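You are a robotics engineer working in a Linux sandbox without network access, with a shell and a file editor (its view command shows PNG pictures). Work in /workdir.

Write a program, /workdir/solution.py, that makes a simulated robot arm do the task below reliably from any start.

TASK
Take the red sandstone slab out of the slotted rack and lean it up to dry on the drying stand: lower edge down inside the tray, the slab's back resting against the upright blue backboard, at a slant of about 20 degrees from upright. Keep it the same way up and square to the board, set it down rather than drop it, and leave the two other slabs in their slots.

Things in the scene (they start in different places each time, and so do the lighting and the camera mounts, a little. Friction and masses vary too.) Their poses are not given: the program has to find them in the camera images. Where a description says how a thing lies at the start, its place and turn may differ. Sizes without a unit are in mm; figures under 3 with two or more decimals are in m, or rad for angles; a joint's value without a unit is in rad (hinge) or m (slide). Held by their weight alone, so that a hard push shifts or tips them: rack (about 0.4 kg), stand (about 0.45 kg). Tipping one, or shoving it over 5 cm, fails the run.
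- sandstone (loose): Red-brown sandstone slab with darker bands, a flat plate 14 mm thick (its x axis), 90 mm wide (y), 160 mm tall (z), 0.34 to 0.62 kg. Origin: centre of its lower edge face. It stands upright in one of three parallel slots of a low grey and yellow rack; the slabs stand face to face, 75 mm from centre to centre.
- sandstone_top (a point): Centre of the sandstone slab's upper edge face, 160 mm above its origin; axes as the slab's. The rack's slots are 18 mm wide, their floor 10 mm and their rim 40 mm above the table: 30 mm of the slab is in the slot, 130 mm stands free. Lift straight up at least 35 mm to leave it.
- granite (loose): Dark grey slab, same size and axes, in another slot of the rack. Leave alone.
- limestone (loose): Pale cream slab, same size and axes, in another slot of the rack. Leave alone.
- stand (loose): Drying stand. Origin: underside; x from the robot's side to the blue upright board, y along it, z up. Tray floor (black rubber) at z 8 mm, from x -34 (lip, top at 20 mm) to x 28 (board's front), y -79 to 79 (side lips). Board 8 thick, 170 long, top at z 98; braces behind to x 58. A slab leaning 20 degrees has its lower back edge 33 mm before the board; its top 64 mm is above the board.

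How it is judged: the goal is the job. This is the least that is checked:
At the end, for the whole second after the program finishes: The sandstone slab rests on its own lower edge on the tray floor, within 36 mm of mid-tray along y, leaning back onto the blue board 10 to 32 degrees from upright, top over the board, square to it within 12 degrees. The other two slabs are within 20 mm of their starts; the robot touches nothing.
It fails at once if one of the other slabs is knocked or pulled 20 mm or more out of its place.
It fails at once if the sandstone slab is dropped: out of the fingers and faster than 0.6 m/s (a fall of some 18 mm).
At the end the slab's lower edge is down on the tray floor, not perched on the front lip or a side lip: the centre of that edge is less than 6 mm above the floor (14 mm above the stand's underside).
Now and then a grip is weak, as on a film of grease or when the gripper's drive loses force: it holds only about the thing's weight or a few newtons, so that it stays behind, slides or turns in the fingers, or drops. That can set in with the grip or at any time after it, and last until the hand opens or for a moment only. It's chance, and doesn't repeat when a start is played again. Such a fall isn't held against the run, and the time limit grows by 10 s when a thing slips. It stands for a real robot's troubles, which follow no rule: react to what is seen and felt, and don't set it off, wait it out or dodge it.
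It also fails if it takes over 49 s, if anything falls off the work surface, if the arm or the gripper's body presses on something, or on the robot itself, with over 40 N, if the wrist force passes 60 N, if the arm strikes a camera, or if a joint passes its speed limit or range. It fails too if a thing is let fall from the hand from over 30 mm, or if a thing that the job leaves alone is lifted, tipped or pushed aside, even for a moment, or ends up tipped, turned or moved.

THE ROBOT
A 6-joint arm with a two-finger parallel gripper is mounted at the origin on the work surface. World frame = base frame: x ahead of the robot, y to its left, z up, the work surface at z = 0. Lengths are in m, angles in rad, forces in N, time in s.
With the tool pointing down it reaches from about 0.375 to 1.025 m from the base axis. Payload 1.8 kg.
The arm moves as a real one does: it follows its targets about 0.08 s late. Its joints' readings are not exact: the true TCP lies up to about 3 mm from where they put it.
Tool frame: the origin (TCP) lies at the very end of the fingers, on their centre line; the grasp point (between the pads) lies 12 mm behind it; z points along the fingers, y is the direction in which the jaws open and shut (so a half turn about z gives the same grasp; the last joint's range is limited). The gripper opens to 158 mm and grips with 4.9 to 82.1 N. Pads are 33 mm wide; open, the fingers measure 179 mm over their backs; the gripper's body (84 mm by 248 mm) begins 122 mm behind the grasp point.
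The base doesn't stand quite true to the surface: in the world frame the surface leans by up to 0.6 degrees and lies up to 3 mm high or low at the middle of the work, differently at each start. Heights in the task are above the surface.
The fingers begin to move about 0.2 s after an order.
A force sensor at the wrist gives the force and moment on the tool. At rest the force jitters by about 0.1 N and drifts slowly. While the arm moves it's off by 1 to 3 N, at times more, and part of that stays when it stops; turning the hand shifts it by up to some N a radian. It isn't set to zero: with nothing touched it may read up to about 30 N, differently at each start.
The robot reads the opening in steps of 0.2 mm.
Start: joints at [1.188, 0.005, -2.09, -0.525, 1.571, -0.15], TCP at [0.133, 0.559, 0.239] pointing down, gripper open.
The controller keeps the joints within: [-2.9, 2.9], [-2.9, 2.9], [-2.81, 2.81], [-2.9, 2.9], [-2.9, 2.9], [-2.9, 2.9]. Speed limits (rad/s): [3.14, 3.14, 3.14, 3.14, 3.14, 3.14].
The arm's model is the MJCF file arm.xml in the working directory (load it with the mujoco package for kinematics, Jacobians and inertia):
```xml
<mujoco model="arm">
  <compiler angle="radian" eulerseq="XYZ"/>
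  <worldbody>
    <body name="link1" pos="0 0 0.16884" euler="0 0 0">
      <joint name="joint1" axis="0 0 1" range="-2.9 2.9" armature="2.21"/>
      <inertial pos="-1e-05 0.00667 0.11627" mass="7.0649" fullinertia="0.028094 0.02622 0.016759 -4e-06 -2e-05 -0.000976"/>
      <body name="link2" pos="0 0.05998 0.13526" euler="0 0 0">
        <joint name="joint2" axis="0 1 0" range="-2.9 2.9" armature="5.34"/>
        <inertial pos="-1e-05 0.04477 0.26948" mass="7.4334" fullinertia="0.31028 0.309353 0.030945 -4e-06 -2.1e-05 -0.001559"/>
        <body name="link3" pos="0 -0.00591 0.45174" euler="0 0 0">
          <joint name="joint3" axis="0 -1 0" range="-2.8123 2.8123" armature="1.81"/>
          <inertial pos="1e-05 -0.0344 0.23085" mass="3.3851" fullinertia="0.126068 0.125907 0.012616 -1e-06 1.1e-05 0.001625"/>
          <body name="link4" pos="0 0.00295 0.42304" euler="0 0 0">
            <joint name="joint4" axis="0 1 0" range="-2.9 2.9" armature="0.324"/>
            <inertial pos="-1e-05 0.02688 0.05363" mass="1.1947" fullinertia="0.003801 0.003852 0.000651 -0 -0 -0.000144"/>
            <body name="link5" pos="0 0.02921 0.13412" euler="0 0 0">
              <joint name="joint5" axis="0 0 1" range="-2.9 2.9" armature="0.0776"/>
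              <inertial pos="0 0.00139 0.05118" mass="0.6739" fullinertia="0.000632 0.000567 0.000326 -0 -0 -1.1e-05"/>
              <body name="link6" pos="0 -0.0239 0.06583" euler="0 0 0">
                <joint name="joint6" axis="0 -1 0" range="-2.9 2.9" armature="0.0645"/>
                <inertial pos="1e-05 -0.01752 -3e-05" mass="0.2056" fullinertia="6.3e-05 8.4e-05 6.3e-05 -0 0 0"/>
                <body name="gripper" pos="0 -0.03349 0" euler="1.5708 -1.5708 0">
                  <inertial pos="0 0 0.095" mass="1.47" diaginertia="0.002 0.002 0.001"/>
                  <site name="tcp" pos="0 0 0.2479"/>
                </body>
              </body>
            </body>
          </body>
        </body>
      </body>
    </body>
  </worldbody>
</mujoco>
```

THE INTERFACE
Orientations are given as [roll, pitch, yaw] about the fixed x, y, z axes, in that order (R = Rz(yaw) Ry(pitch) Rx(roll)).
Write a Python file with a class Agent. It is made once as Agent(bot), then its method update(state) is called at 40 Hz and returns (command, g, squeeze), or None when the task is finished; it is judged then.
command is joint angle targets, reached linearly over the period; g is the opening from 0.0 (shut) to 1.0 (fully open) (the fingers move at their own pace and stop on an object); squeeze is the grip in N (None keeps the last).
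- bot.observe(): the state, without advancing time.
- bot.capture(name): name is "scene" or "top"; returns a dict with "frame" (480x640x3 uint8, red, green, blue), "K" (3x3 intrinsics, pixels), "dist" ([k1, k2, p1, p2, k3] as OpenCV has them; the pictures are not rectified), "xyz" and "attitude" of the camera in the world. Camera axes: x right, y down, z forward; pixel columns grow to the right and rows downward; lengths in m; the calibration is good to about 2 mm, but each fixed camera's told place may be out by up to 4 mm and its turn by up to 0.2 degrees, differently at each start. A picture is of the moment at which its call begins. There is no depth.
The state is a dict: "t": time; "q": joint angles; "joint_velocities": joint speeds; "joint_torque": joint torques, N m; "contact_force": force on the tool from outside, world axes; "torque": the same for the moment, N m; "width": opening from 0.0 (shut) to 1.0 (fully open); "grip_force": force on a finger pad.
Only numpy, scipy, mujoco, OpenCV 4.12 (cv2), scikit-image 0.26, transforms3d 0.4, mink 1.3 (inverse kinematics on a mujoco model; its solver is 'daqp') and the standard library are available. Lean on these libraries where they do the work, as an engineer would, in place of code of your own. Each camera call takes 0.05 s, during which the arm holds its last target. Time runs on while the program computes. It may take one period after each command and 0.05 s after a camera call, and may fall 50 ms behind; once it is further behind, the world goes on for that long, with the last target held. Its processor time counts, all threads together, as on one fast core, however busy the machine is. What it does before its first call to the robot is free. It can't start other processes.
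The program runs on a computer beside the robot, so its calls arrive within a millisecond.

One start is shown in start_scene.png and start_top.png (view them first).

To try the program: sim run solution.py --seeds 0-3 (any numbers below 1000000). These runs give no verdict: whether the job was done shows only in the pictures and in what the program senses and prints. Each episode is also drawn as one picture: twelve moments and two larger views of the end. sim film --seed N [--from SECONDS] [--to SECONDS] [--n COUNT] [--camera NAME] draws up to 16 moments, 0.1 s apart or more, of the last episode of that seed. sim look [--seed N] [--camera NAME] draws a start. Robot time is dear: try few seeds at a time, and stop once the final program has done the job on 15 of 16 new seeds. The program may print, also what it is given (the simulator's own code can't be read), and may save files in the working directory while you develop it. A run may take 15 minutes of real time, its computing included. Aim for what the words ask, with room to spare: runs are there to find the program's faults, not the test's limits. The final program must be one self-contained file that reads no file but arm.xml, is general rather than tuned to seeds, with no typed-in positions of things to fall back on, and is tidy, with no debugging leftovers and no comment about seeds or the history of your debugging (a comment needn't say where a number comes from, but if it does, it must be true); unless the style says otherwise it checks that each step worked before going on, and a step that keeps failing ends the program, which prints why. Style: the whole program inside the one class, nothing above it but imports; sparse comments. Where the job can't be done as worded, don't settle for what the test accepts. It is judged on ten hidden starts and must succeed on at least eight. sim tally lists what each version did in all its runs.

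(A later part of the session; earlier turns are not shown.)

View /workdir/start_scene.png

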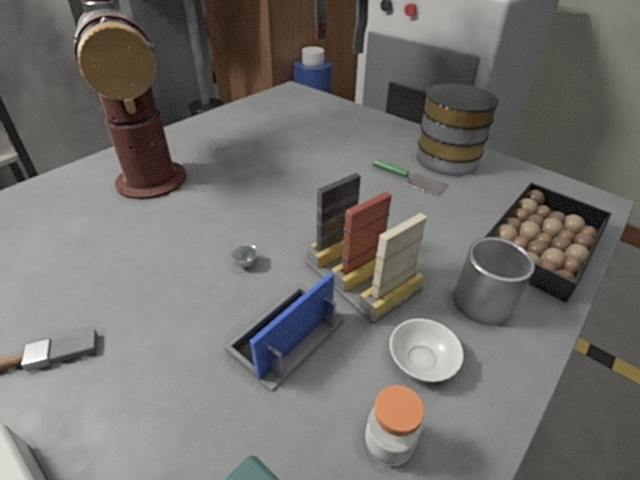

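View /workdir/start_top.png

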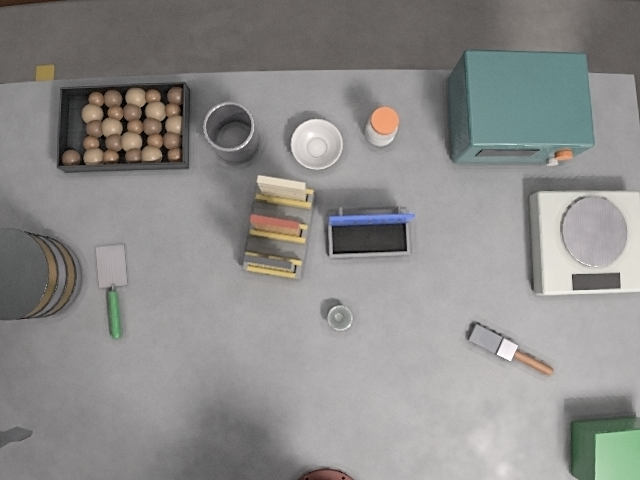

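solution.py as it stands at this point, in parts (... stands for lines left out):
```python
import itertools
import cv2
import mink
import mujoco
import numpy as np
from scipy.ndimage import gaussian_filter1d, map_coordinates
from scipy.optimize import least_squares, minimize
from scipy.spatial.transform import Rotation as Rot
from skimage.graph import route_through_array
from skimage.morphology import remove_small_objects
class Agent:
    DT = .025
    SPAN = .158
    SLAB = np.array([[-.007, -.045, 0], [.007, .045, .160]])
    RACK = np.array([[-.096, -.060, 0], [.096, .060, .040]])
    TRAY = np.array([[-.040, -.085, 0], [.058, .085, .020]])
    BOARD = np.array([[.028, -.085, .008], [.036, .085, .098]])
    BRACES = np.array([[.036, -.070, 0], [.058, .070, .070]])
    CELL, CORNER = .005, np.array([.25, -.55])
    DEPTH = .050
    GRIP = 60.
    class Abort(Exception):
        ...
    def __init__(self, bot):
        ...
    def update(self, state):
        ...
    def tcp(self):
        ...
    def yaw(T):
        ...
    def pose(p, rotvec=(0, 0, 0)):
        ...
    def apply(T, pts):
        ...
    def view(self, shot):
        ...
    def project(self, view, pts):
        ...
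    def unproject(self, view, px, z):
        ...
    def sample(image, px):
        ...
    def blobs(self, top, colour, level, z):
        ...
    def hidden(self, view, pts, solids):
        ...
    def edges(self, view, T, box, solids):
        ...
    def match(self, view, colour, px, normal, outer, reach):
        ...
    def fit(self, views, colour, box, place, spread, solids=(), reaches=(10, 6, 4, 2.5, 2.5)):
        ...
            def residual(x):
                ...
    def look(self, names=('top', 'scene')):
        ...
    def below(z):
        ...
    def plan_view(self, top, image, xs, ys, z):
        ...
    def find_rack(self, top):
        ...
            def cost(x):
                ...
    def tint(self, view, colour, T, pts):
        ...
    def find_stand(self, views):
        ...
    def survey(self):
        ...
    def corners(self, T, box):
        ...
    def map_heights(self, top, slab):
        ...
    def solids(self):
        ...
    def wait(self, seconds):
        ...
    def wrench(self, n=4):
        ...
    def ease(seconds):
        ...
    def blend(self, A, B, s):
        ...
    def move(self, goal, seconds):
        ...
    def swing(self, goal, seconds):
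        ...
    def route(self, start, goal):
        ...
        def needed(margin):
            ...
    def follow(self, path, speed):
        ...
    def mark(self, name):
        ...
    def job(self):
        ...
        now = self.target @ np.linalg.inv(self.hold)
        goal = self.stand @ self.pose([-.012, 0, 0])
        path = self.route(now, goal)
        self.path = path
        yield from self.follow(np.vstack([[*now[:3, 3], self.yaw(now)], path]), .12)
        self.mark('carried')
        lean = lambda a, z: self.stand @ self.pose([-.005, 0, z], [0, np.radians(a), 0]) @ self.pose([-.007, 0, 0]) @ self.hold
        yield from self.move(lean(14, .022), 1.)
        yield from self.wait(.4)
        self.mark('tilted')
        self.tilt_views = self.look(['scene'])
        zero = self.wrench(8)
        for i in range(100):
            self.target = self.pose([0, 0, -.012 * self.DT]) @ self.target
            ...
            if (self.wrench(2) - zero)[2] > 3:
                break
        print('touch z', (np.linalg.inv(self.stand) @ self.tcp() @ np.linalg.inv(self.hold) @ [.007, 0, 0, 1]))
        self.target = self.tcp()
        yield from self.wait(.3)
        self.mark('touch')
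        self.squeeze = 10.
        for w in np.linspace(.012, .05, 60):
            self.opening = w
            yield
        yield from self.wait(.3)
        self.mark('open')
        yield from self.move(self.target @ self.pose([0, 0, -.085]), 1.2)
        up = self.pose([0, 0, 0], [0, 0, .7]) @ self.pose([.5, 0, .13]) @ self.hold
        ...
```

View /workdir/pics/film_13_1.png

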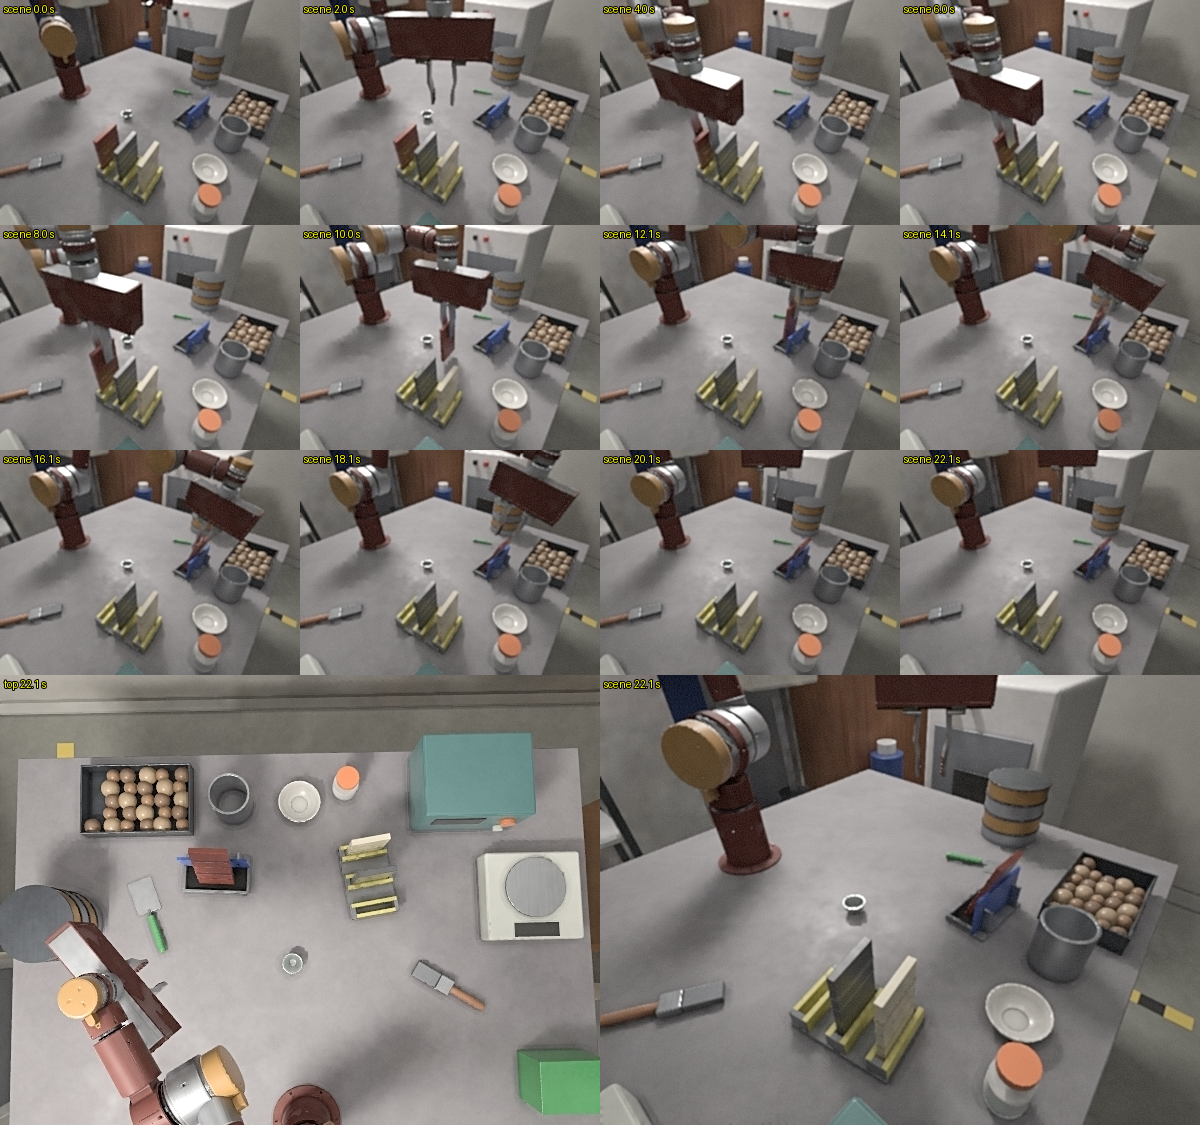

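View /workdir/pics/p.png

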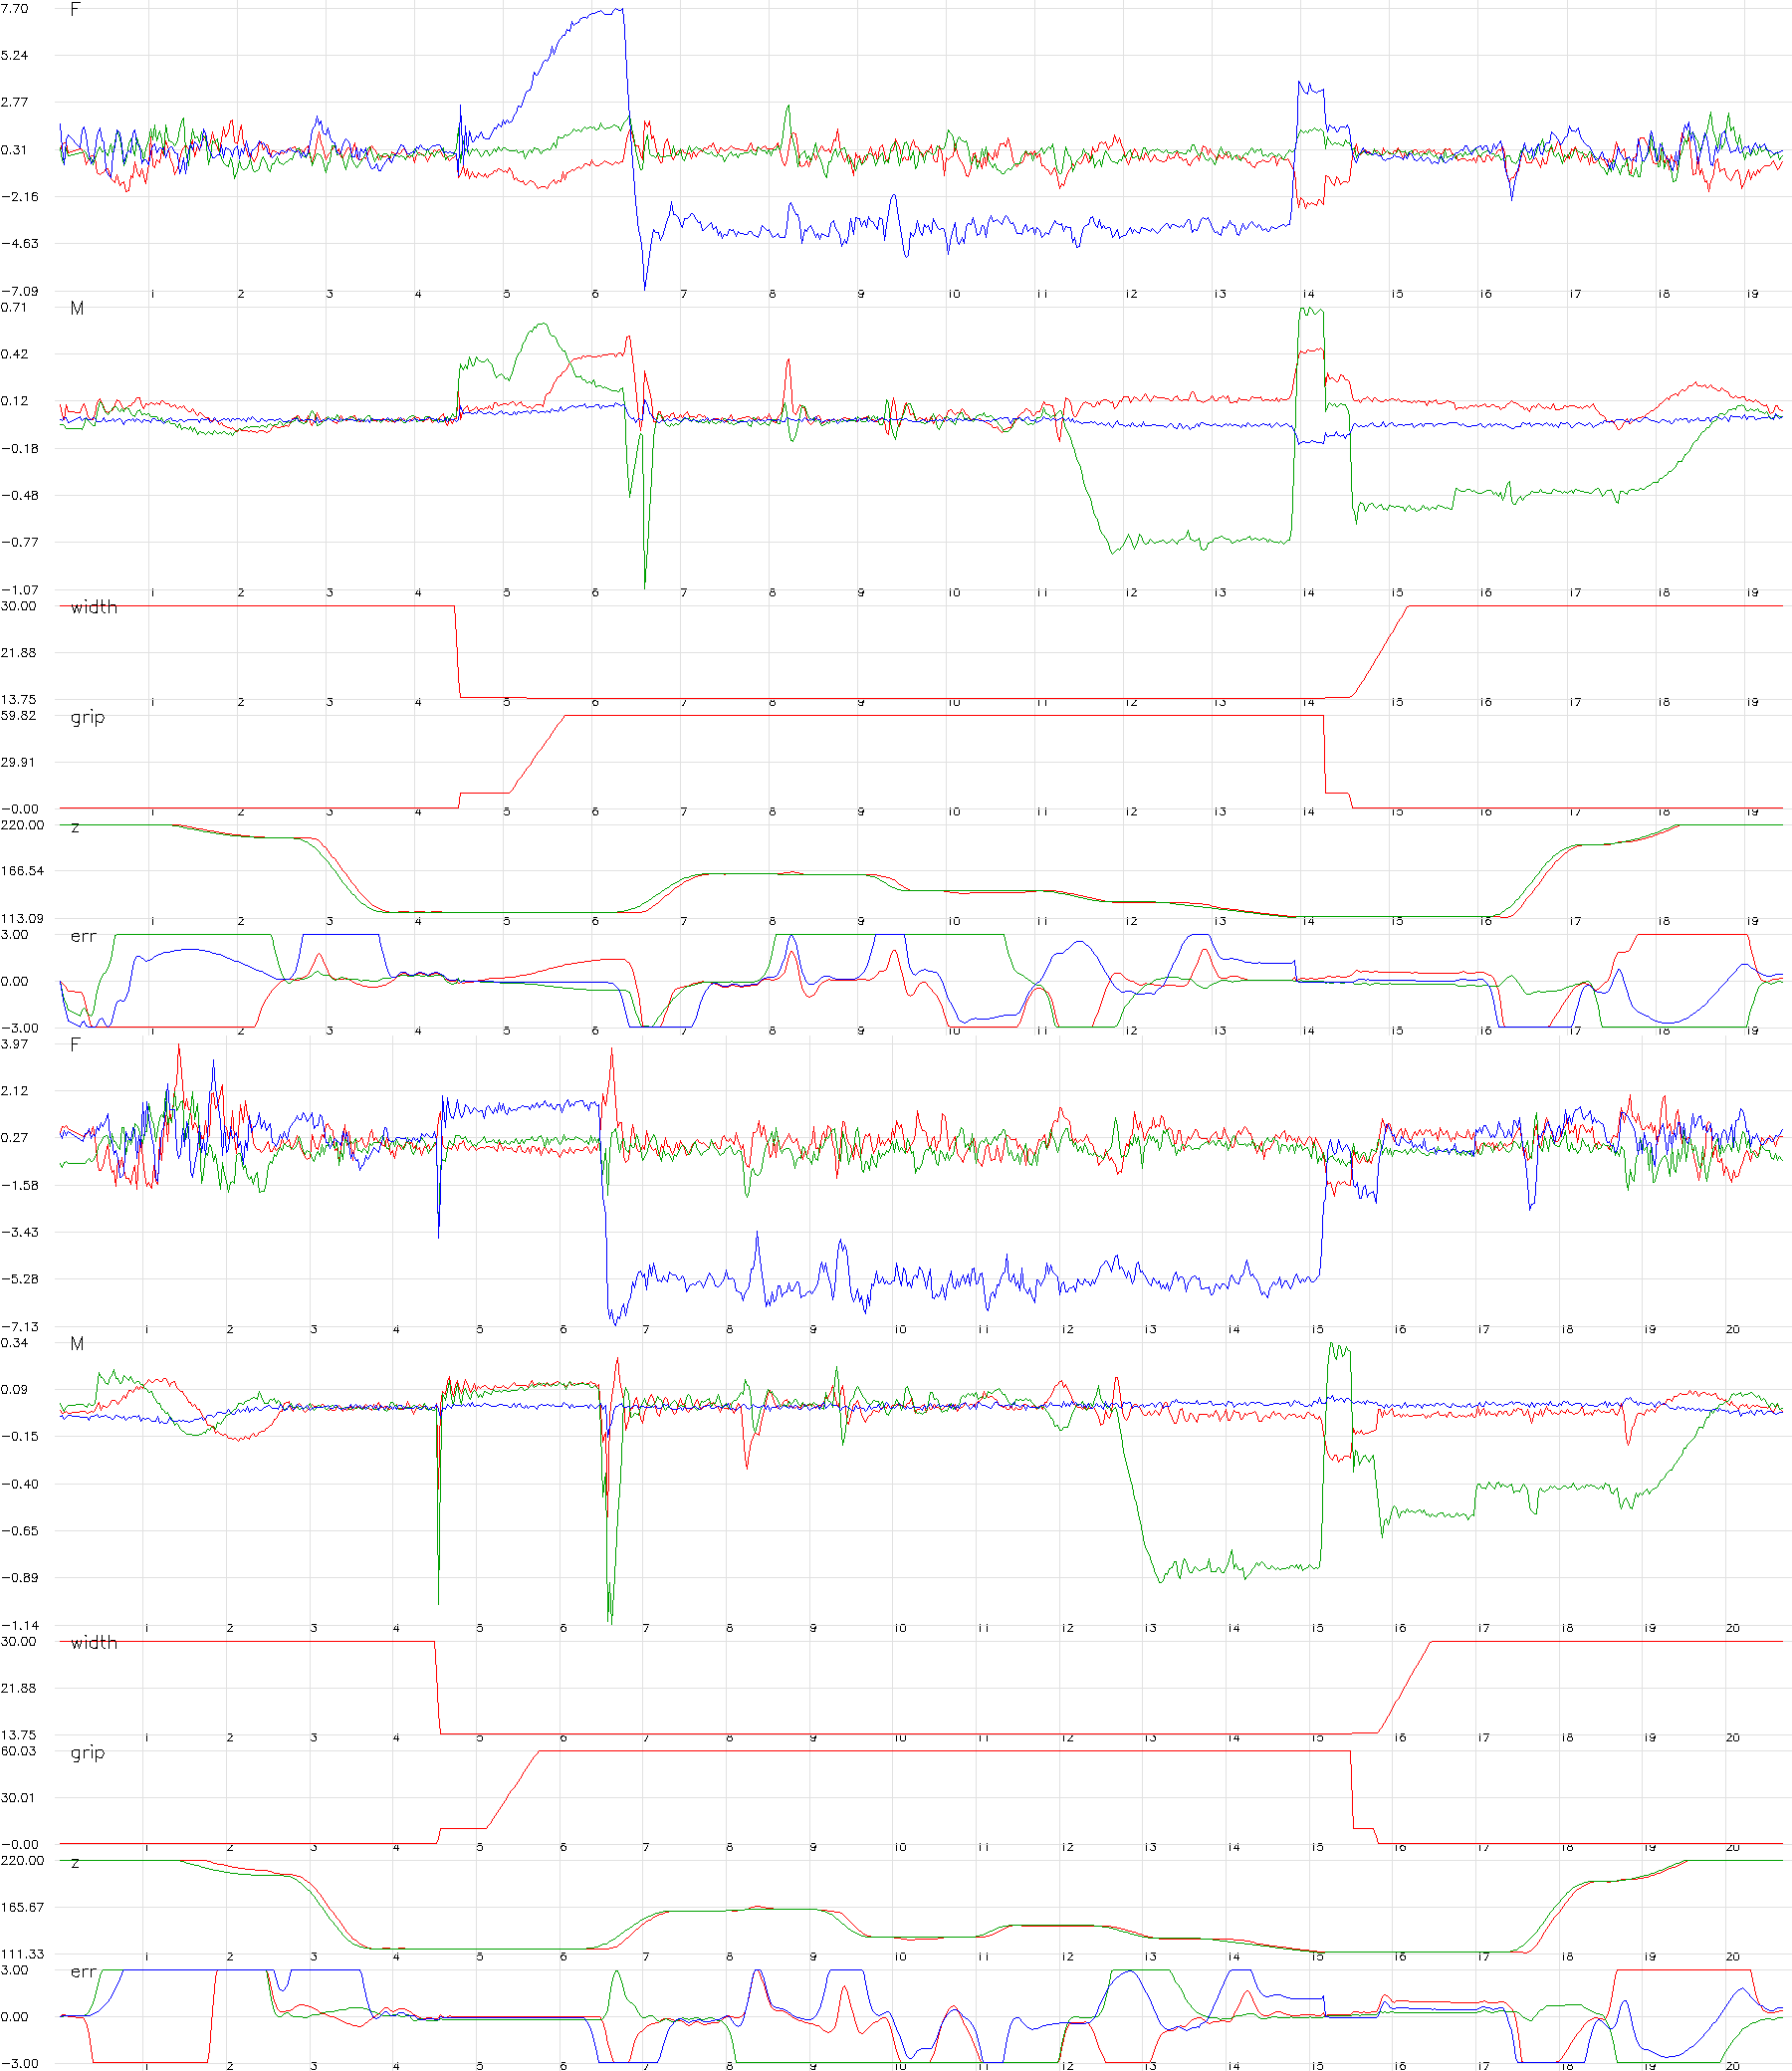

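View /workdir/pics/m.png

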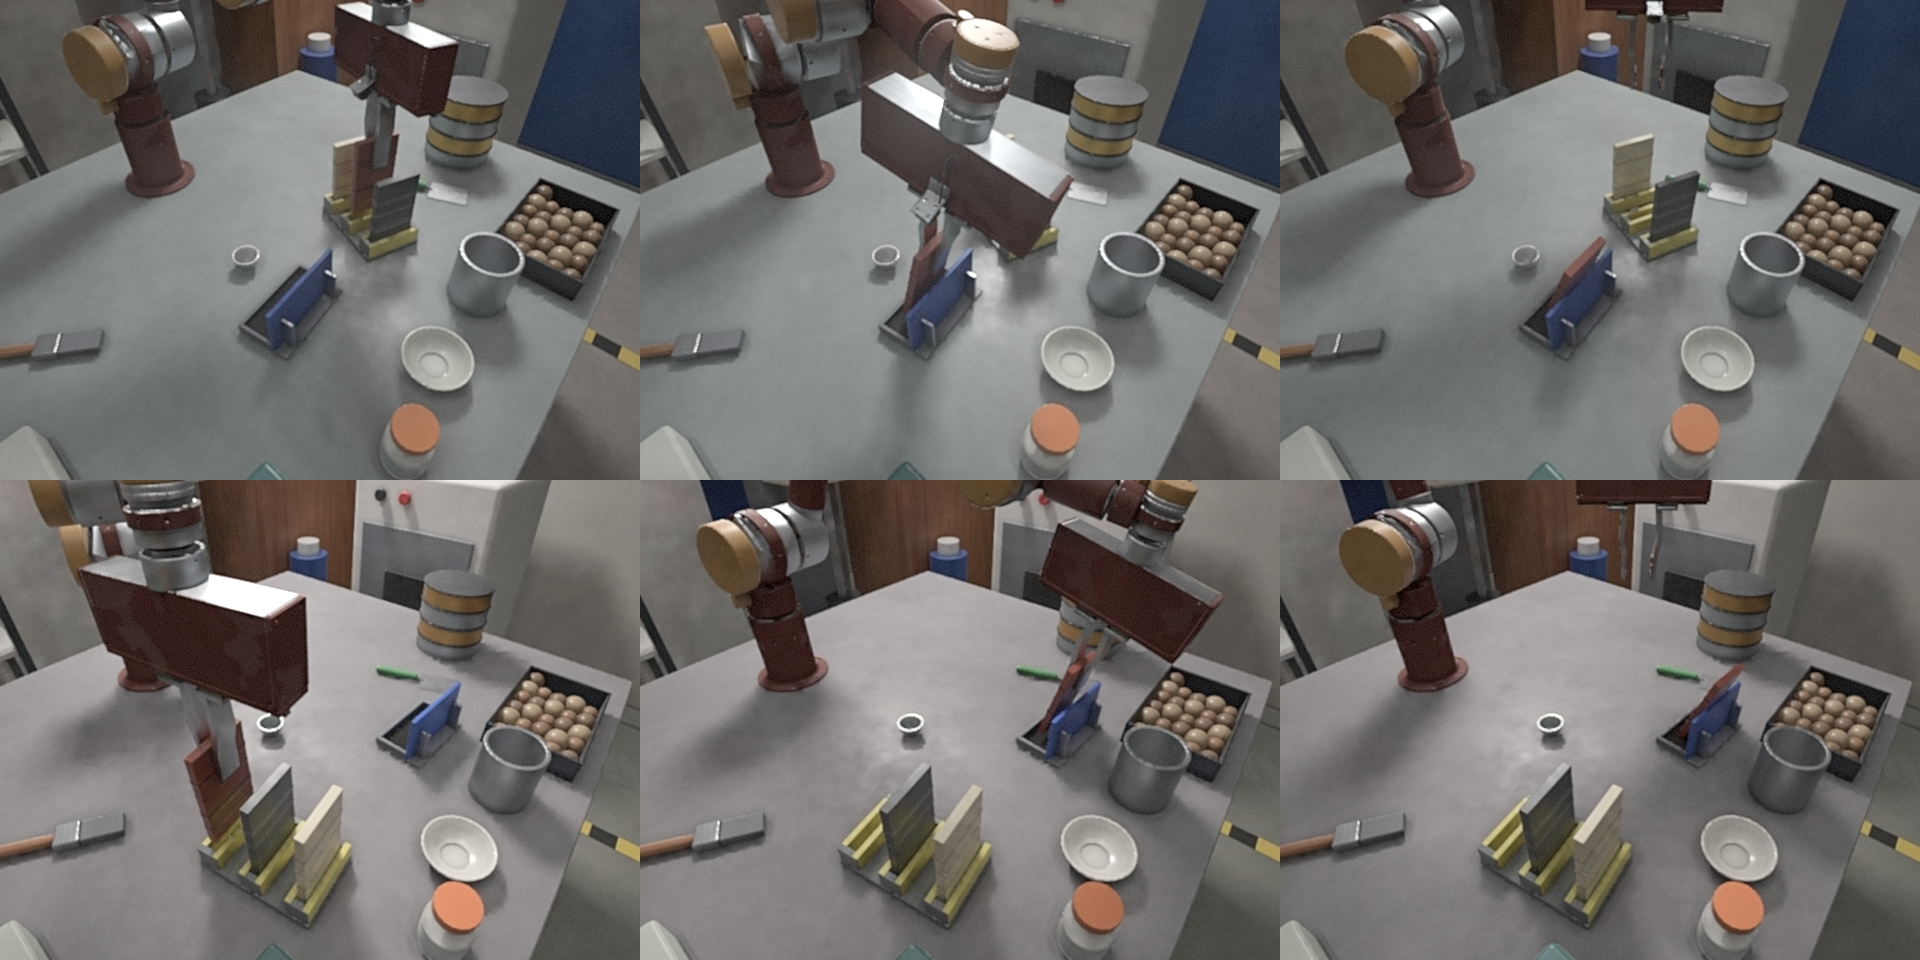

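```bash
cd /workdir; sed -i 's/lean(14, .022)/lean(16, .022)/; s/np.linspace(.012, .05, 60)/np.r_[np.linspace(.012, .04, 45), np.full(12, .075)]/' solution.py; cat solution.py dev/logtail.py > dev/run.py; sim run dev/run.py --seeds 2-9 | grep -v -E "seen|above|survey|drawn"
```

```text
seed 2: ran (22.25 s)
  peaks (forces smoothed over 0.04 s; joint_speed as a share of its limit): {'wrist_N': 6.94, 'joint_speed': 0.29}
  printed:
    /workdir/data/r_1799217260427.pkl
    down 4.15 [-0.12 -2.16 -6.88 -0.05  0.11 -0.03] 50.0 0.0
    gripped 6.15 [-0.02 -0.2  -5.99  0.6   0.03 -0.02] 13.8 60.0
    shift [-0.0024  0.0004  0.    ]
    lifted 7.67 [ -0.49  -1.96 -11.59  -0.05   0.1   -0.02] 13.8 60.0
    carried 12.62 [ -0.25  -2.06 -11.68  -0.02   0.11  -0.03] 13.8 60.0
    tilted 14.03 [ -0.04  -2.03 -11.78  -0.26  -0.72  -0.03] 13.8 60.0
    touch z [-0.0047 -0.      0.0067  1.    ]
    touch 15.75 [-1.58 -0.89 -6.19  0.21  0.31 -0.08] 13.8 60.0
    open 17.48 [-0.29 -2.04 -7.31 -0.17 -0.32 -0.03] 75.0 0.0
    final [-0.0098  0.0004  0.0105] [-0.0986 19.7116 -0.5674] [0.9474 0.7541]
seed 3: stopped at 9.63 s: the force at the wrist passed 60 N (9.63 s)
  peaks (forces smoothed over 0.04 s; joint_speed as a share of its limit): {'wrist_N': 63.14, 'joint_speed': 0.43}
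  printed:
    /workdir/data/r_1799217260282.pkl
    down 4.15 [ 1.65 -0.23 -0.19 -0.07 -0.01  0.01] 50.0 0.0
    gripped 6.15 [ 1.82 -0.05  0.95 -0.   -0.08  0.02] 13.9 10.7
    shift [0. 0. 0.]
    lifted 7.67 [ 1.74 -0.75 -0.94 -0.14 -0.01  0.  ] 13.9 10.7
seed 4: ran (20.17 s)
  peaks (forces smoothed over 0.04 s; joint_speed as a share of its limit): {'wrist_N': 8.27, 'joint_speed': 0.27}
  printed:
    /workdir/data/r_1799217260121.pkl
    down 4.15 [-4.81 -0.22 -1.64 -0.02  0.15 -0.05] 50.0 0.0
    gripped 6.15 [-4.34 -1.09 -1.02 -0.36  0.07 -0.1 ] 13.8 60.0
    shift [ 0.0006 -0.0004  0.    ]
    lifted 7.67 [-4.51 -0.25 -7.6  -0.04  0.14 -0.05] 13.8 60.0
    carried 10.82 [-4.74 -0.47 -7.64 -0.02  0.17 -0.05] 13.8 60.0
    tilted 12.22 [-4.57 -0.4  -7.47 -0.22 -0.8  -0.04] 13.8 60.0
    touch z [-0.0046  0.      0.0101  1.    ]
    touch 13.68 [-6.83  0.68  0.52  0.28  0.78 -0.08] 13.8 60.0
    open 15.4 [-4.53 -0.77 -1.47 -0.12 -0.33 -0.03] 75.0 0.0
    final [-0.0156  0.0005  0.0119] [ 0.0422 23.3011  0.2046] [0.9873 0.8364]
seed 5: ran (22.32 s, 0.05 s of it while the program computed)
  peaks (forces smoothed over 0.04 s; joint_speed as a share of its limit): {'wrist_N': 7.32, 'joint_speed': 0.43}
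  printed:
    /workdir/data/r_1799217259821.pkl
    down 4.2 [ 1.04 -5.19 -0.77 -0.33 -0.08  0.2 ] 50.0 0.0
    gripped 6.2 [ 1.59 -5.38 -1.11 -0.39 -0.24  0.2 ] 13.8 60.0
    shift [ 0.0003 -0.0001  0.    ]
    lifted 7.72 [ 1.11 -5.12 -5.41 -0.33 -0.1   0.2 ] 13.8 60.0
    carried 12.93 [ 0.9  -4.84 -5.11 -0.32 -0.08  0.2 ] 13.8 60.0
    tilted 14.32 [ 1.36 -5.08 -5.23 -0.5  -0.91  0.26] 13.8 60.0
    touch z [-0.0046  0.      0.0094  1.    ]
    touch 15.82 [-0.82 -5.45  1.53 -0.43  0.53  0.37] 13.8 60.0
    open 17.55 [ 1.11 -5.08 -0.94 -0.4  -0.56  0.27] 75.0 0.0
    final [-0.0148  0.0007  0.0108] [ 0.3721 20.3148  2.0764] [0.974  0.9455]
seed 6: ran (22.57 s)
  peaks (forces smoothed over 0.04 s; joint_speed as a share of its limit): {'wrist_N': 7.76, 'joint_speed': 0.36}
  printed:
    /workdir/data/r_1799217298515.pkl
    down 4.15 [-2.16  5.41  0.14  0.11  0.06  0.11] 50.0 0.0
    gripped 6.15 [-2.73  5.26  6.46  0.08  0.25  0.08] 13.8 59.9
    shift [-0.0012 -0.      0.    ]
    lifted 7.67 [-2.12  5.32 -4.35  0.1   0.06  0.11] 13.8 59.9
    carried 13.1 [-2.08  5.59 -4.49  0.11  0.08  0.09] 13.8 59.9
    tilted 14.5 [-2.37  5.53 -4.42  0.05 -0.78  0.04] 13.8 59.9
    touch z [-0.0047 -0.0001  0.0084  1.    ]
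    touch 16.07 [-3.67  6.52  1.44  0.45  0.41 -0.03] 13.8 60.0
    open 17.8 [-2.01  5.35  0.2   0.09 -0.38  0.04] 75.0 0.0
    final [-0.0122 -0.0002  0.0106] [ 0.1887 21.1965  1.0084] [1.     0.9464]
seed 7: ran (20.35 s, 0.1 s of it while the program computed)
  peaks (forces smoothed over 0.04 s; joint_speed as a share of its limit): {'wrist_N': 6.18, 'joint_speed': 0.4}
  printed:
    /workdir/data/r_1799217299118.pkl
    down 4.25 [ 0.87 -4.44  0.15 -0.15 -0.01 -0.03] 50.0 0.0
    gripped 6.25 [ 0.51 -3.59  1.33 -0.02  0.11 -0.01] 13.8 60.0
    shift [-0.0001 -0.      0.    ]
    lifted 7.78 [ 0.98 -4.05 -3.58 -0.17 -0.01 -0.03] 13.8 60.0
    carried 10.97 [ 0.89 -4.1  -3.59 -0.16 -0.02 -0.03] 13.8 60.0
    tilted 12.38 [ 1.17 -4.3  -3.66 -0.03 -0.81 -0.01] 13.8 60.0
    touch z [-0.0047 -0.0001  0.0098  1.    ]
    touch 13.85 [-0.75 -4.15  1.9  -0.13  0.42 -0.06] 13.8 60.0
    open 15.57 [ 0.79 -4.54  0.13 -0.09 -0.47 -0.01] 75.0 0.0
    final [-0.0141 -0.0004  0.0096] [-0.1116 19.3836 -0.6537] [0.9747 0.8228]
seed 8: ran (22.21 s, 0.11 s of it while the program computed)
  peaks (forces smoothed over 0.04 s; joint_speed as a share of its limit): {'wrist_N': 7.3, 'joint_speed': 0.38}
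  printed:
    /workdir/data/r_1799217301143.pkl
    down 4.26 [ 0.07 -0.18  2.19 -0.14  0.04 -0.  ] 50.0 0.0
    gripped 6.26 [ 1.92 -0.4   4.53  0.01 -0.56 -0.03] 13.8 59.8
    shift [-0.0009 -0.0004  0.    ]
    lifted 7.78 [ 0.06 -0.12 -1.76 -0.15  0.04 -0.  ] 13.8 59.8
    carried 12.78 [ 0.15 -0.05 -2.03 -0.14  0.06  0.  ] 13.8 59.8
    tilted 14.18 [-0.09 -0.02 -2.11 -0.21 -0.78 -0.  ] 13.8 59.8
    touch z [-0.0046 -0.0001  0.0093  1.    ]
    touch 15.71 [-1.62  1.45  4.81  0.38  0.54 -0.15] 13.8 59.8
    open 17.43 [ 0.09 -0.21  2.3  -0.17 -0.41 -0.  ] 75.0 0.0
    final [-0.0142  0.0024  0.0097] [ 0.0553 21.2706  0.2947] [0.8312 0.6964]
seed 9: ran (22.07 s)
  peaks (forces smoothed over 0.04 s; joint_speed as a share of its limit): {'wrist_N': 6.07, 'joint_speed': 0.42}
  printed:
    /workdir/data/r_1799217302429.pkl
    down 4.15 [-2.44 -1.78 -4.61 -0.16  0.06  0.01] 50.0 0.0
    gripped 6.15 [-1.82 -2.71 -3.16 -0.42 -0.3   0.01] 13.8 59.9
    shift [-0.0007  0.0001  0.    ]
    lifted 7.67 [-2.65 -1.9  -7.88 -0.15  0.06  0.01] 13.8 59.9
    carried 12.35 [-2.5  -1.95 -7.69 -0.16  0.04  0.03] 13.8 59.9
    tilted 13.75 [-2.68 -2.03 -7.89  0.03 -0.7   0.03] 13.8 59.9
    touch z [-0.0047 -0.0001  0.0055  1.    ]
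    touch 15.57 [-4.15 -2.27 -2.6  -0.21  0.42  0.03] 13.8 60.0
    open 17.3 [-2.75 -2.16 -4.23 -0.03 -0.4   0.03] 75.0 0.0
    final [-0.0081 -0.0027  0.0108] [-0.0715 18.1877 -0.4469] [0.962  0.7595]
8 run
```

```bash
cd /workdir; sim film --seed 3 --from 5.8 --to 9.6 --n 12
```

```text
picture: /workdir/pics/part_0_3.png
```

View /workdir/pics/part_0_3.png

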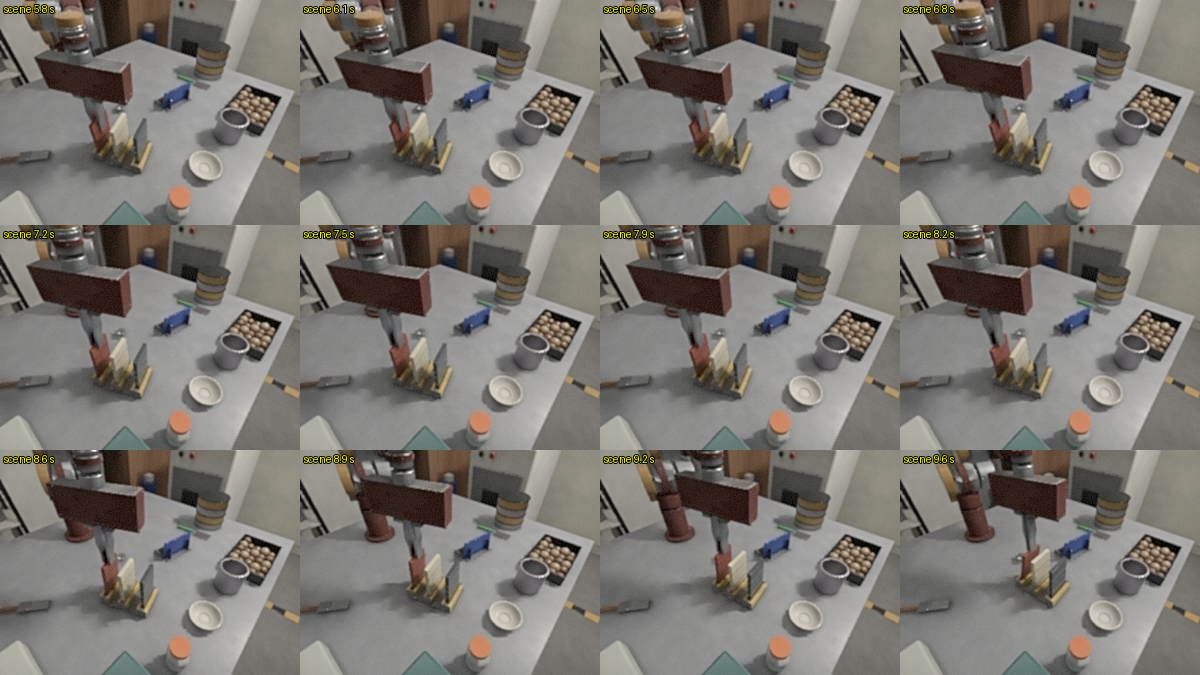

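```bash
cd /workdir; sim tally; cat > dev/noise.py <<'E'
import pickle,glob,numpy as np
np.set_printoptions(precision=2,suppress=True,linewidth=200)
from scipy.ndimage import uniform_filter1d as uf
for f in sorted(glob.glob('data/r_*')):
    D=pickle.load(open(f,'rb'));L=D['log']
    if len(L)<400: continue
    t=np.array([l['t'] for l in L]);W=np.array([np.r_[l['contact_force'],l['torque']] for l in L]);T=np.array([l['tcp'] for l in L])
    i0=np.searchsorted(t,7.5);i1=np.argmax((T[:,2,2]>-.9995)&(t>8))
    z=W[i0:i0+6].mean(0);d=W[i0:i1]-z
    r=[np.abs(uf(d,n,axis=0)).max(0) for n in(2,4,6)]
    j=np.searchsorted(t,6.2);lift=W[j:i0]-W[150:160].mean(0)
    end=W[-140:-90];
    print(*r,'lift',np.abs(uf(lift,3,axis=0)).max(0), 'out',np.abs(uf(end-end[0],3,axis=0)).max(0)[:3])
E
python dev/noise.py; for g in egl osmesa; do MUJOCO_GL=$g python -c "
import mujoco
m=mujoco.MjModel.from_xml_path('arm.xml');r=mujoco.Renderer(m);print('ok',mujoco.__version__)" 2>&1 | tail -1; done; python -c "import mujoco,skimage;print(mujoco.__version__)"
```

```text
version 1, dev/grab.py: 11 runs, on seeds 0-10; peak wrist force 3 N, highest fall 0 mm, largest shift of a thing to be left alone 0 mm
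version 2, dev/run.py: 2 runs, on seeds 0-1; peak wrist force 8 N, highest fall 0 mm, largest shift of a thing to be left alone 3 mm
version 3, dev/run.py: 8 runs, on seeds 2-9; peak wrist force 63 N, highest fall 0 mm, largest shift of a thing to be left alone 133 mm
The program as it stands hasn't run.
[1.96 2.57 1.95 0.37 0.13 0.02] [1.77 2.05 1.68 0.3  0.1  0.02] [1.69 1.62 1.37 0.21 0.08 0.01] lift [1.65 1.87 7.32 0.49 0.82 0.1 ] out [1.1  0.65 2.14]
[1.59 1.8  1.75 0.29 0.21 0.03] [1.41 1.55 1.58 0.25 0.16 0.02] [1.3  1.33 1.43 0.22 0.14 0.02] lift [3.22 1.1  7.24 0.29 1.06 0.11] out [0.79 1.06 2.82]
[1.44 1.53 1.92 0.27 0.21 0.03] [1.15 1.5  1.53 0.25 0.13 0.02] [1.   1.39 1.23 0.24 0.12 0.02] lift [3.87 1.74 6.58 0.69 1.3  0.04] out [1.11 0.56 2.17]
[2.16 1.26 2.14 0.17 0.33 0.02] [1.92 1.19 1.68 0.16 0.3  0.02] [1.6  1.2  1.3  0.16 0.25 0.01] lift [3.51 1.91 7.99 0.56 1.13 0.04] out [1.3  0.78 1.21]
[1.18 2.31 1.8  0.37 0.14 0.02] [1.03 1.96 1.57 0.33 0.12 0.01] [1.02 1.58 1.37 0.25 0.1  0.01] lift [0.79 1.09 6.41 0.49 0.29 0.04] out [0.76 0.59 1.87]
[2.18 2.52 2.12 0.41 0.27 0.04] [1.94 1.99 1.88 0.31 0.25 0.03] [1.71 1.4  1.49 0.2  0.2  0.03] lift [3.63 0.63 7.07 0.05 1.32 0.07] out [0.92 0.77 1.67]
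[1.28 1.87 1.32 0.21 0.13 0.02] [1.08 1.64 1.19 0.19 0.13 0.01] [1.08 1.48 1.   0.16 0.12 0.01] lift [3.49 1.1  5.74 0.3  1.27 0.08] out [1.27 0.8  1.69]
[1.39 1.72 1.96 0.22 0.16 0.02] [1.22 1.53 1.66 0.19 0.14 0.02] [1.02 1.42 1.4  0.18 0.12 0.02] lift [2.26 0.61 6.61 0.27 1.02 0.11] out [0.85 0.73 2.31]
[1.96 2.01 1.87 0.21 0.27 0.04] [1.8  1.72 1.45 0.2  0.24 0.03] [1.5  1.5  1.1  0.18 0.19 0.03] lift [2.45 0.85 4.72 0.28 0.87 0.11] out [0.86 0.59 1.86]
AttributeError: 'NoneType' object has no attribute 'eglQueryString'
AttributeError: 'NoneType' object has no attribute 'glGetError'
3.10.0
```

```bash
cd /workdir; python - <<'E'
import pickle,numpy as np
np.set_printoptions(precision=1,suppress=True,linewidth=220)
L=pickle.load(open('data/r_1799217260427.pkl','rb'))['log']
for a,b in((244,296),(318,345)):
  q0=L[a]['cmd'][0]
  for i in range(a,b,2):
    l=L[i];print(i,(l['cmd'][0]-q0)[:4]*1e3,(l['q']-L[i-4]['cmd'][0])[:5]*1e3,(l['tcp']-L[i-4]['target'])[:3,3]*1e3,l['joint_torque'][:4],l['contact_force'])
  print()
E
```

```text
244 [0. 0. 0. 0.] [-1.3  0.3 -0.7 -0.  -1. ] [-0.  -1.1 -0.5] [  8.1 -46.4  13.4  -6.4] [ 0.1 -1.2 -6.6]
246 [-0.  -0.7  0.3  0.9] [-1.1  0.3 -0.7  0.  -1.3] [-0.1 -1.1 -0.5] [  8.3 -47.1  13.9  -6.3] [ 0.4 -1.2 -7.1]
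248 [-0.  -2.1  0.8  2.9] [-0.8  0.3 -0.9 -0.2 -1.7] [-0.2 -1.1 -0.6] [  8.4 -48.2  14.8  -5.8] [ 0.6 -0.8 -8.1]
250 [-0.  -4.3  1.7  5.9] [-0.7  0.5 -1.5 -0.6 -2.2] [-0.4 -1.3 -0.9] [  8.5 -49.9  16.5  -4.4] [ 0.2 -1.6 -9.6]
252 [-0.  -7.4  2.9 10.2] [-0.6  0.9 -2.7 -1.7 -3.2] [-0.8 -1.6 -1.5] [  8.7 -51.8  19.2  -2.5] [ -0.1  -1.9 -11.4]
254 [ -0.  -11.3   4.5  15.8] [-0.6  1.1 -3.8 -1.7 -3.4] [-1.5 -1.9 -2.2] [  9.1 -53.8  23.   -3.1] [ -0.4  -2.5 -12.6]
256 [ -0.  -16.1   6.5  22.5] [-0.4  0.9 -4.8 -1.2 -3.3] [-2.2 -2.  -2.6] [  8.8 -53.3  28.2  -3. ] [  0.4  -2.  -12. ]
258 [ -0.  -21.5   8.8  30.3] [-0.2  0.4 -6.2 -0.6 -3.2] [-3.2 -2.1 -3.1] [  8.6 -52.2  30.4  -3. ] [ -0.8  -2.4 -13.1]
260 [ -0.  -27.4  11.4  38.9] [-0.2  0.3 -6.2  0.  -4.4] [-3.3 -2.5 -3.2] [  8.7 -53.4  30.6  -3. ] [  0.1  -2.8 -13.6]
262 [ -0.  -33.8  14.3  48. ] [-0.4 -0.2 -5.2  0.7 -3.1] [-2.8 -2.1 -2.5] [  9.3 -52.1  30.1  -3.1] [  0.   -2.  -12.7]
264 [ -0.  -40.2  17.3  57.5] [ 0.1 -0.7 -3.8  0.7 -3. ] [-2.1 -1.5 -1.6] [  9.3 -51.1  29.7  -2.9] [  0.4  -1.5 -11.8]
266 [ -0.  -46.7  20.5  67.1] [-0.2 -1.1 -2.6  0.6 -1.7] [-1.3 -1.  -0.7] [  9.3 -50.   29.5  -2.9] [  0.8  -1.3 -11.8]
268 [ -0.  -52.9  23.6  76.5] [-0.2 -1.4 -1.6  0.6 -2.3] [-0.6 -1.  -0.1] [  9.4 -49.5  29.3  -2.8] [  0.4  -2.3 -11. ]
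270 [ -0.  -58.7  26.6  85.4] [-0.2 -1.6 -1.   0.7 -1.7] [-0.4 -0.8  0.3] [  9.3 -48.6  29.5  -3. ] [ -0.2  -2.1 -11.2]
272 [ -0.  -64.1  29.5  93.5] [-0.  -1.6 -0.7  0.9 -0.9] [-0.3 -0.4  0.4] [  9.5 -48.1  29.7  -2.9] [ -0.1  -1.7 -11.4]
274 [ -0.  -68.7  32.  100.8] [-0.1 -1.6 -0.5  0.9 -0.8] [-0.2 -0.4  0.5] [  9.4 -47.4  29.8  -3. ] [  0.2  -2.  -11.4]
276 [ -0.  -72.7  34.2 106.9] [-0.2 -1.5 -0.3  0.8 -0.9] [-0.1 -0.4  0.6] [  9.5 -46.9  30.   -3. ] [ -0.2  -2.  -11.3]
278 [ -0.  -75.8  36.  111.8] [-0.1 -1.4 -0.2  0.6 -0.8] [ 0.  -0.3  0.6] [  9.6 -46.3  29.8  -3.1] [ -0.3  -2.  -11.1]
280 [ -0.  -78.1  37.4 115.5] [-0.1 -1.2 -0.1  0.4 -0.3] [ 0.1 -0.1  0.6] [  9.6 -45.8  29.7  -3.1] [  0.1  -1.7 -10.8]
282 [ -0.  -79.6  38.3 117.9] [-0.1 -1.1 -0.   0.2 -0.3] [ 0.1 -0.1  0.6] [  9.6 -45.6  29.8  -3.1] [ -0.3  -2.  -11. ]
284 [ -0.  -80.5  38.8 119.3] [-0.1 -0.8 -0.1  0.1 -0.4] [ 0.1 -0.2  0.4] [  9.6 -45.5  29.8  -3. ] [ -0.6  -2.1 -11.3]
286 [ -0.  -80.9  39.  119.9] [-0.1 -0.6 -0.1  0.  -0.4] [ 0.1 -0.2  0.3] [  9.8 -45.6  29.9  -3.1] [ -0.3  -2.  -11.2]
288 [ -0.  -80.9  39.  120. ] [-0.1 -0.3 -0.2  0.  -0.3] [-0.  -0.1  0.1] [  9.7 -46.   30.2  -3.2] [ -0.6  -1.7 -11.4]
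290 [ -0.  -80.9  39.  120. ] [-0.1 -0.1 -0.3  0.1 -0.3] [-0.1 -0.2 -0.1] [  9.8 -46.6  30.3  -3.2] [ -0.5  -1.9 -11.4]
292 [ -0.  -80.9  39.  120. ] [-0.2  0.1 -0.4  0.2 -0.4] [-0.2 -0.3 -0.3] [  9.8 -46.1  30.5  -3.2] [ -0.3  -2.  -11.8]
294 [ -0.  -80.9  39.  120. ] [-0.1  0.  -0.5  0.4 -0.4] [-0.3 -0.3 -0.4] [ 10.  -45.8  30.7  -3.2] [ -0.6  -2.  -11.7]

318 [0. 0. 0. 0.] [ 2.9  0.4  0.7 -0.3  0.1] [-0.3  1.7  0.2] [-11.1 -51.   25.   -3.2] [ -0.1  -2.2 -12.1]
320 [-7. -4. -4. -0.] [ 5.3  0.1  2.6 -0.   1.7] [-0.1  3.8  1.3] [-13.5 -50.7  18.   -3.4] [ -0.7  -0.3 -11.8]
322 [-15.5  -8.4  -8.9  -0.4] [ 6.3 -0.3  4.8 -0.5  2.8] [1.1 5.1 2.8] [-14.4 -49.3  15.3  -3.3] [ -0.5   0.9 -11.3]
324 [-24.8 -13.  -14.2  -1.2] [ 5.6 -1.   6.  -0.9  1.1] [2.3 4.4 3.9] [-12.4 -47.3  14.3  -3.4] [  0.5  -0.4 -10.1]
326 [-34.5 -17.6 -19.7  -2. ] [ 4.4 -1.3  5.2 -0.3  0.5] [2.1 3.4 3.5] [-10.8 -46.1  15.1  -3.7] [  0.6  -1.5 -10.4]
328 [-44.4 -22.2 -25.1  -3. ] [ 3.5 -1.1  3.3  0.9  1. ] [0.8 2.7 2.2] [-11.  -47.1  17.1  -4.4] [  0.2  -1.4 -11.7]
330 [-54.4 -26.6 -30.5  -3.9] [ 2.5 -1.   1.5  2.1  0.8] [-0.3  1.7  0.9] [-10.8 -47.4  18.4  -5.1] [  0.1  -2.5 -12.4]
332 [-64.5 -31.  -35.7  -4.7] [ 1.2 -0.9  0.5  2.9  0.4] [-0.7  0.7  0.2] [-10.1 -47.2  18.2  -6. ] [ -0.1  -2.9 -12.3]
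334 [-74.6 -35.2 -40.8  -5.5] [ 0.2 -1.   0.2  3.7  0.4] [-0.9  0.  -0. ] [ -9.8 -46.5  17.7  -6.9] [  0.3  -1.9 -12.1]
336 [-84.8 -39.4 -45.7  -6.3] [-0.5 -1.1  0.1  4.4  0.6] [-1.  -0.3 -0.2] [-10.1 -46.   17.4  -8. ] [  0.4  -2.  -12.1]
338 [-95.1 -43.5 -50.5  -7.1] [-1.1 -1.1 -0.   5.3  0.6] [-1.2 -0.7 -0.4] [-10.1 -45.5  17.3  -9.1] [  0.2  -2.2 -11.6]
340 [-105.4  -47.4  -55.2   -7.8] [-1.6 -1.1 -0.4  5.4  0.5] [-1.4 -1.1 -0.6] [-10.  -45.4  17.6  -9.1] [ -0.1  -2.3 -12. ]
342 [-115.8  -51.3  -59.7   -8.4] [-1.9 -1.  -0.6  4.4  0.6] [-1.2 -1.1 -0.6] [-10.2 -45.6  17.8  -9. ] [  0.3  -2.  -12.5]
344 [-126.2  -55.   -64.1   -9. ] [-2.  -1.  -0.5  3.2  0.6] [-0.8 -1.1 -0.3] [-10.2 -45.1  17.4  -8.9] [  0.   -2.2 -11.1]
```

```bash
cd /workdir; cat > dev/noise2.py <<'E'
import pickle,glob,numpy as np,mujoco
np.set_printoptions(precision=2,suppress=True,linewidth=200)
from scipy.ndimage import uniform_filter1d as uf
m=mujoco.MjModel.from_xml_path('arm.xml');d=mujoco.MjData(m)
for f in sorted(glob.glob('data/r_*')):
    D=pickle.load(open(f,'rb'));L=D['log']
    if len(L)<400: continue
    t=np.array([l['t'] for l in L]);W=np.array([np.r_[l['contact_force'],l['torque']] for l in L]);T=np.array([l['tcp'] for l in L])
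    V=[]
    for l in L:
        d.qpos=l['q'];mujoco.mj_forward(m,d);J=np.zeros((3,6));mujoco.mj_jacBodyCom(m,d,J,None,m.nbody-1);V.append(J@l['joint_velocities'])
    V=np.array(V)
    i0=np.searchsorted(t,7.5);i1=np.argmax((T[:,2,2]>-.9995)&(t>8))
    z=W[i0:i0+6].mean(0)
    for n in (4,):
      o=[]
      for lag in(0,1):
        k=np.arange(i0+8,i1);Fm=np.array([W[i-n+1:i+1].mean(0)-z for i in k]);A=(V[k-lag]-V[k-n-lag])/(n*.025)
        c=-(A[:,2]@Fm[:,2])/(A[:,2]@A[:,2]);cm=np.linalg.lstsq(A[:,:2],Fm[:,3:5],rcond=None)[0]
        o+=[round(c,2),np.abs(Fm[:,2]).max().round(2),np.abs(Fm[:,2]+1.9*A[:,2]).max().round(2),cm[[1,0],[0,1]],np.abs(Fm[:,3:5]-A[:,:2]@cm).max().round(2),'|']
      print(*o)
E
python dev/noise2.py
```

```text
2.1 1.68 0.84 [-0.28  0.29] 0.06 | 1.75 1.68 1.06 [-0.25  0.23] 0.14 |
1.81 1.58 0.65 [-0.36  0.33] 0.13 | 1.55 1.58 0.97 [-0.33  0.3 ] 0.14 |
1.79 1.53 1.01 [-0.3  0.3] 0.1 | 1.51 1.53 1.17 [-0.27  0.27] 0.13 |
2.48 1.68 0.86 [-0.36  0.34] 0.09 | 2.06 1.68 1.11 [-0.35  0.29] 0.13 |
2.31 1.57 0.8 [-0.3   0.32] 0.08 | 2.05 1.57 0.96 [-0.26  0.27] 0.14 |
1.98 1.88 0.62 [-0.32  0.34] 0.08 | 1.64 1.88 1.1 [-0.29  0.29] 0.18 |
1.74 1.19 0.77 [-0.29  0.28] 0.07 | 1.73 1.19 0.84 [-0.28  0.27] 0.07 |
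2.11 1.66 0.88 [-0.3   0.33] 0.06 | 1.88 1.66 1.06 [-0.28  0.28] 0.1 |
2.3 1.45 0.71 [-0.27  0.28] 0.1 | 1.85 1.45 0.91 [-0.23  0.26] 0.13 |
```

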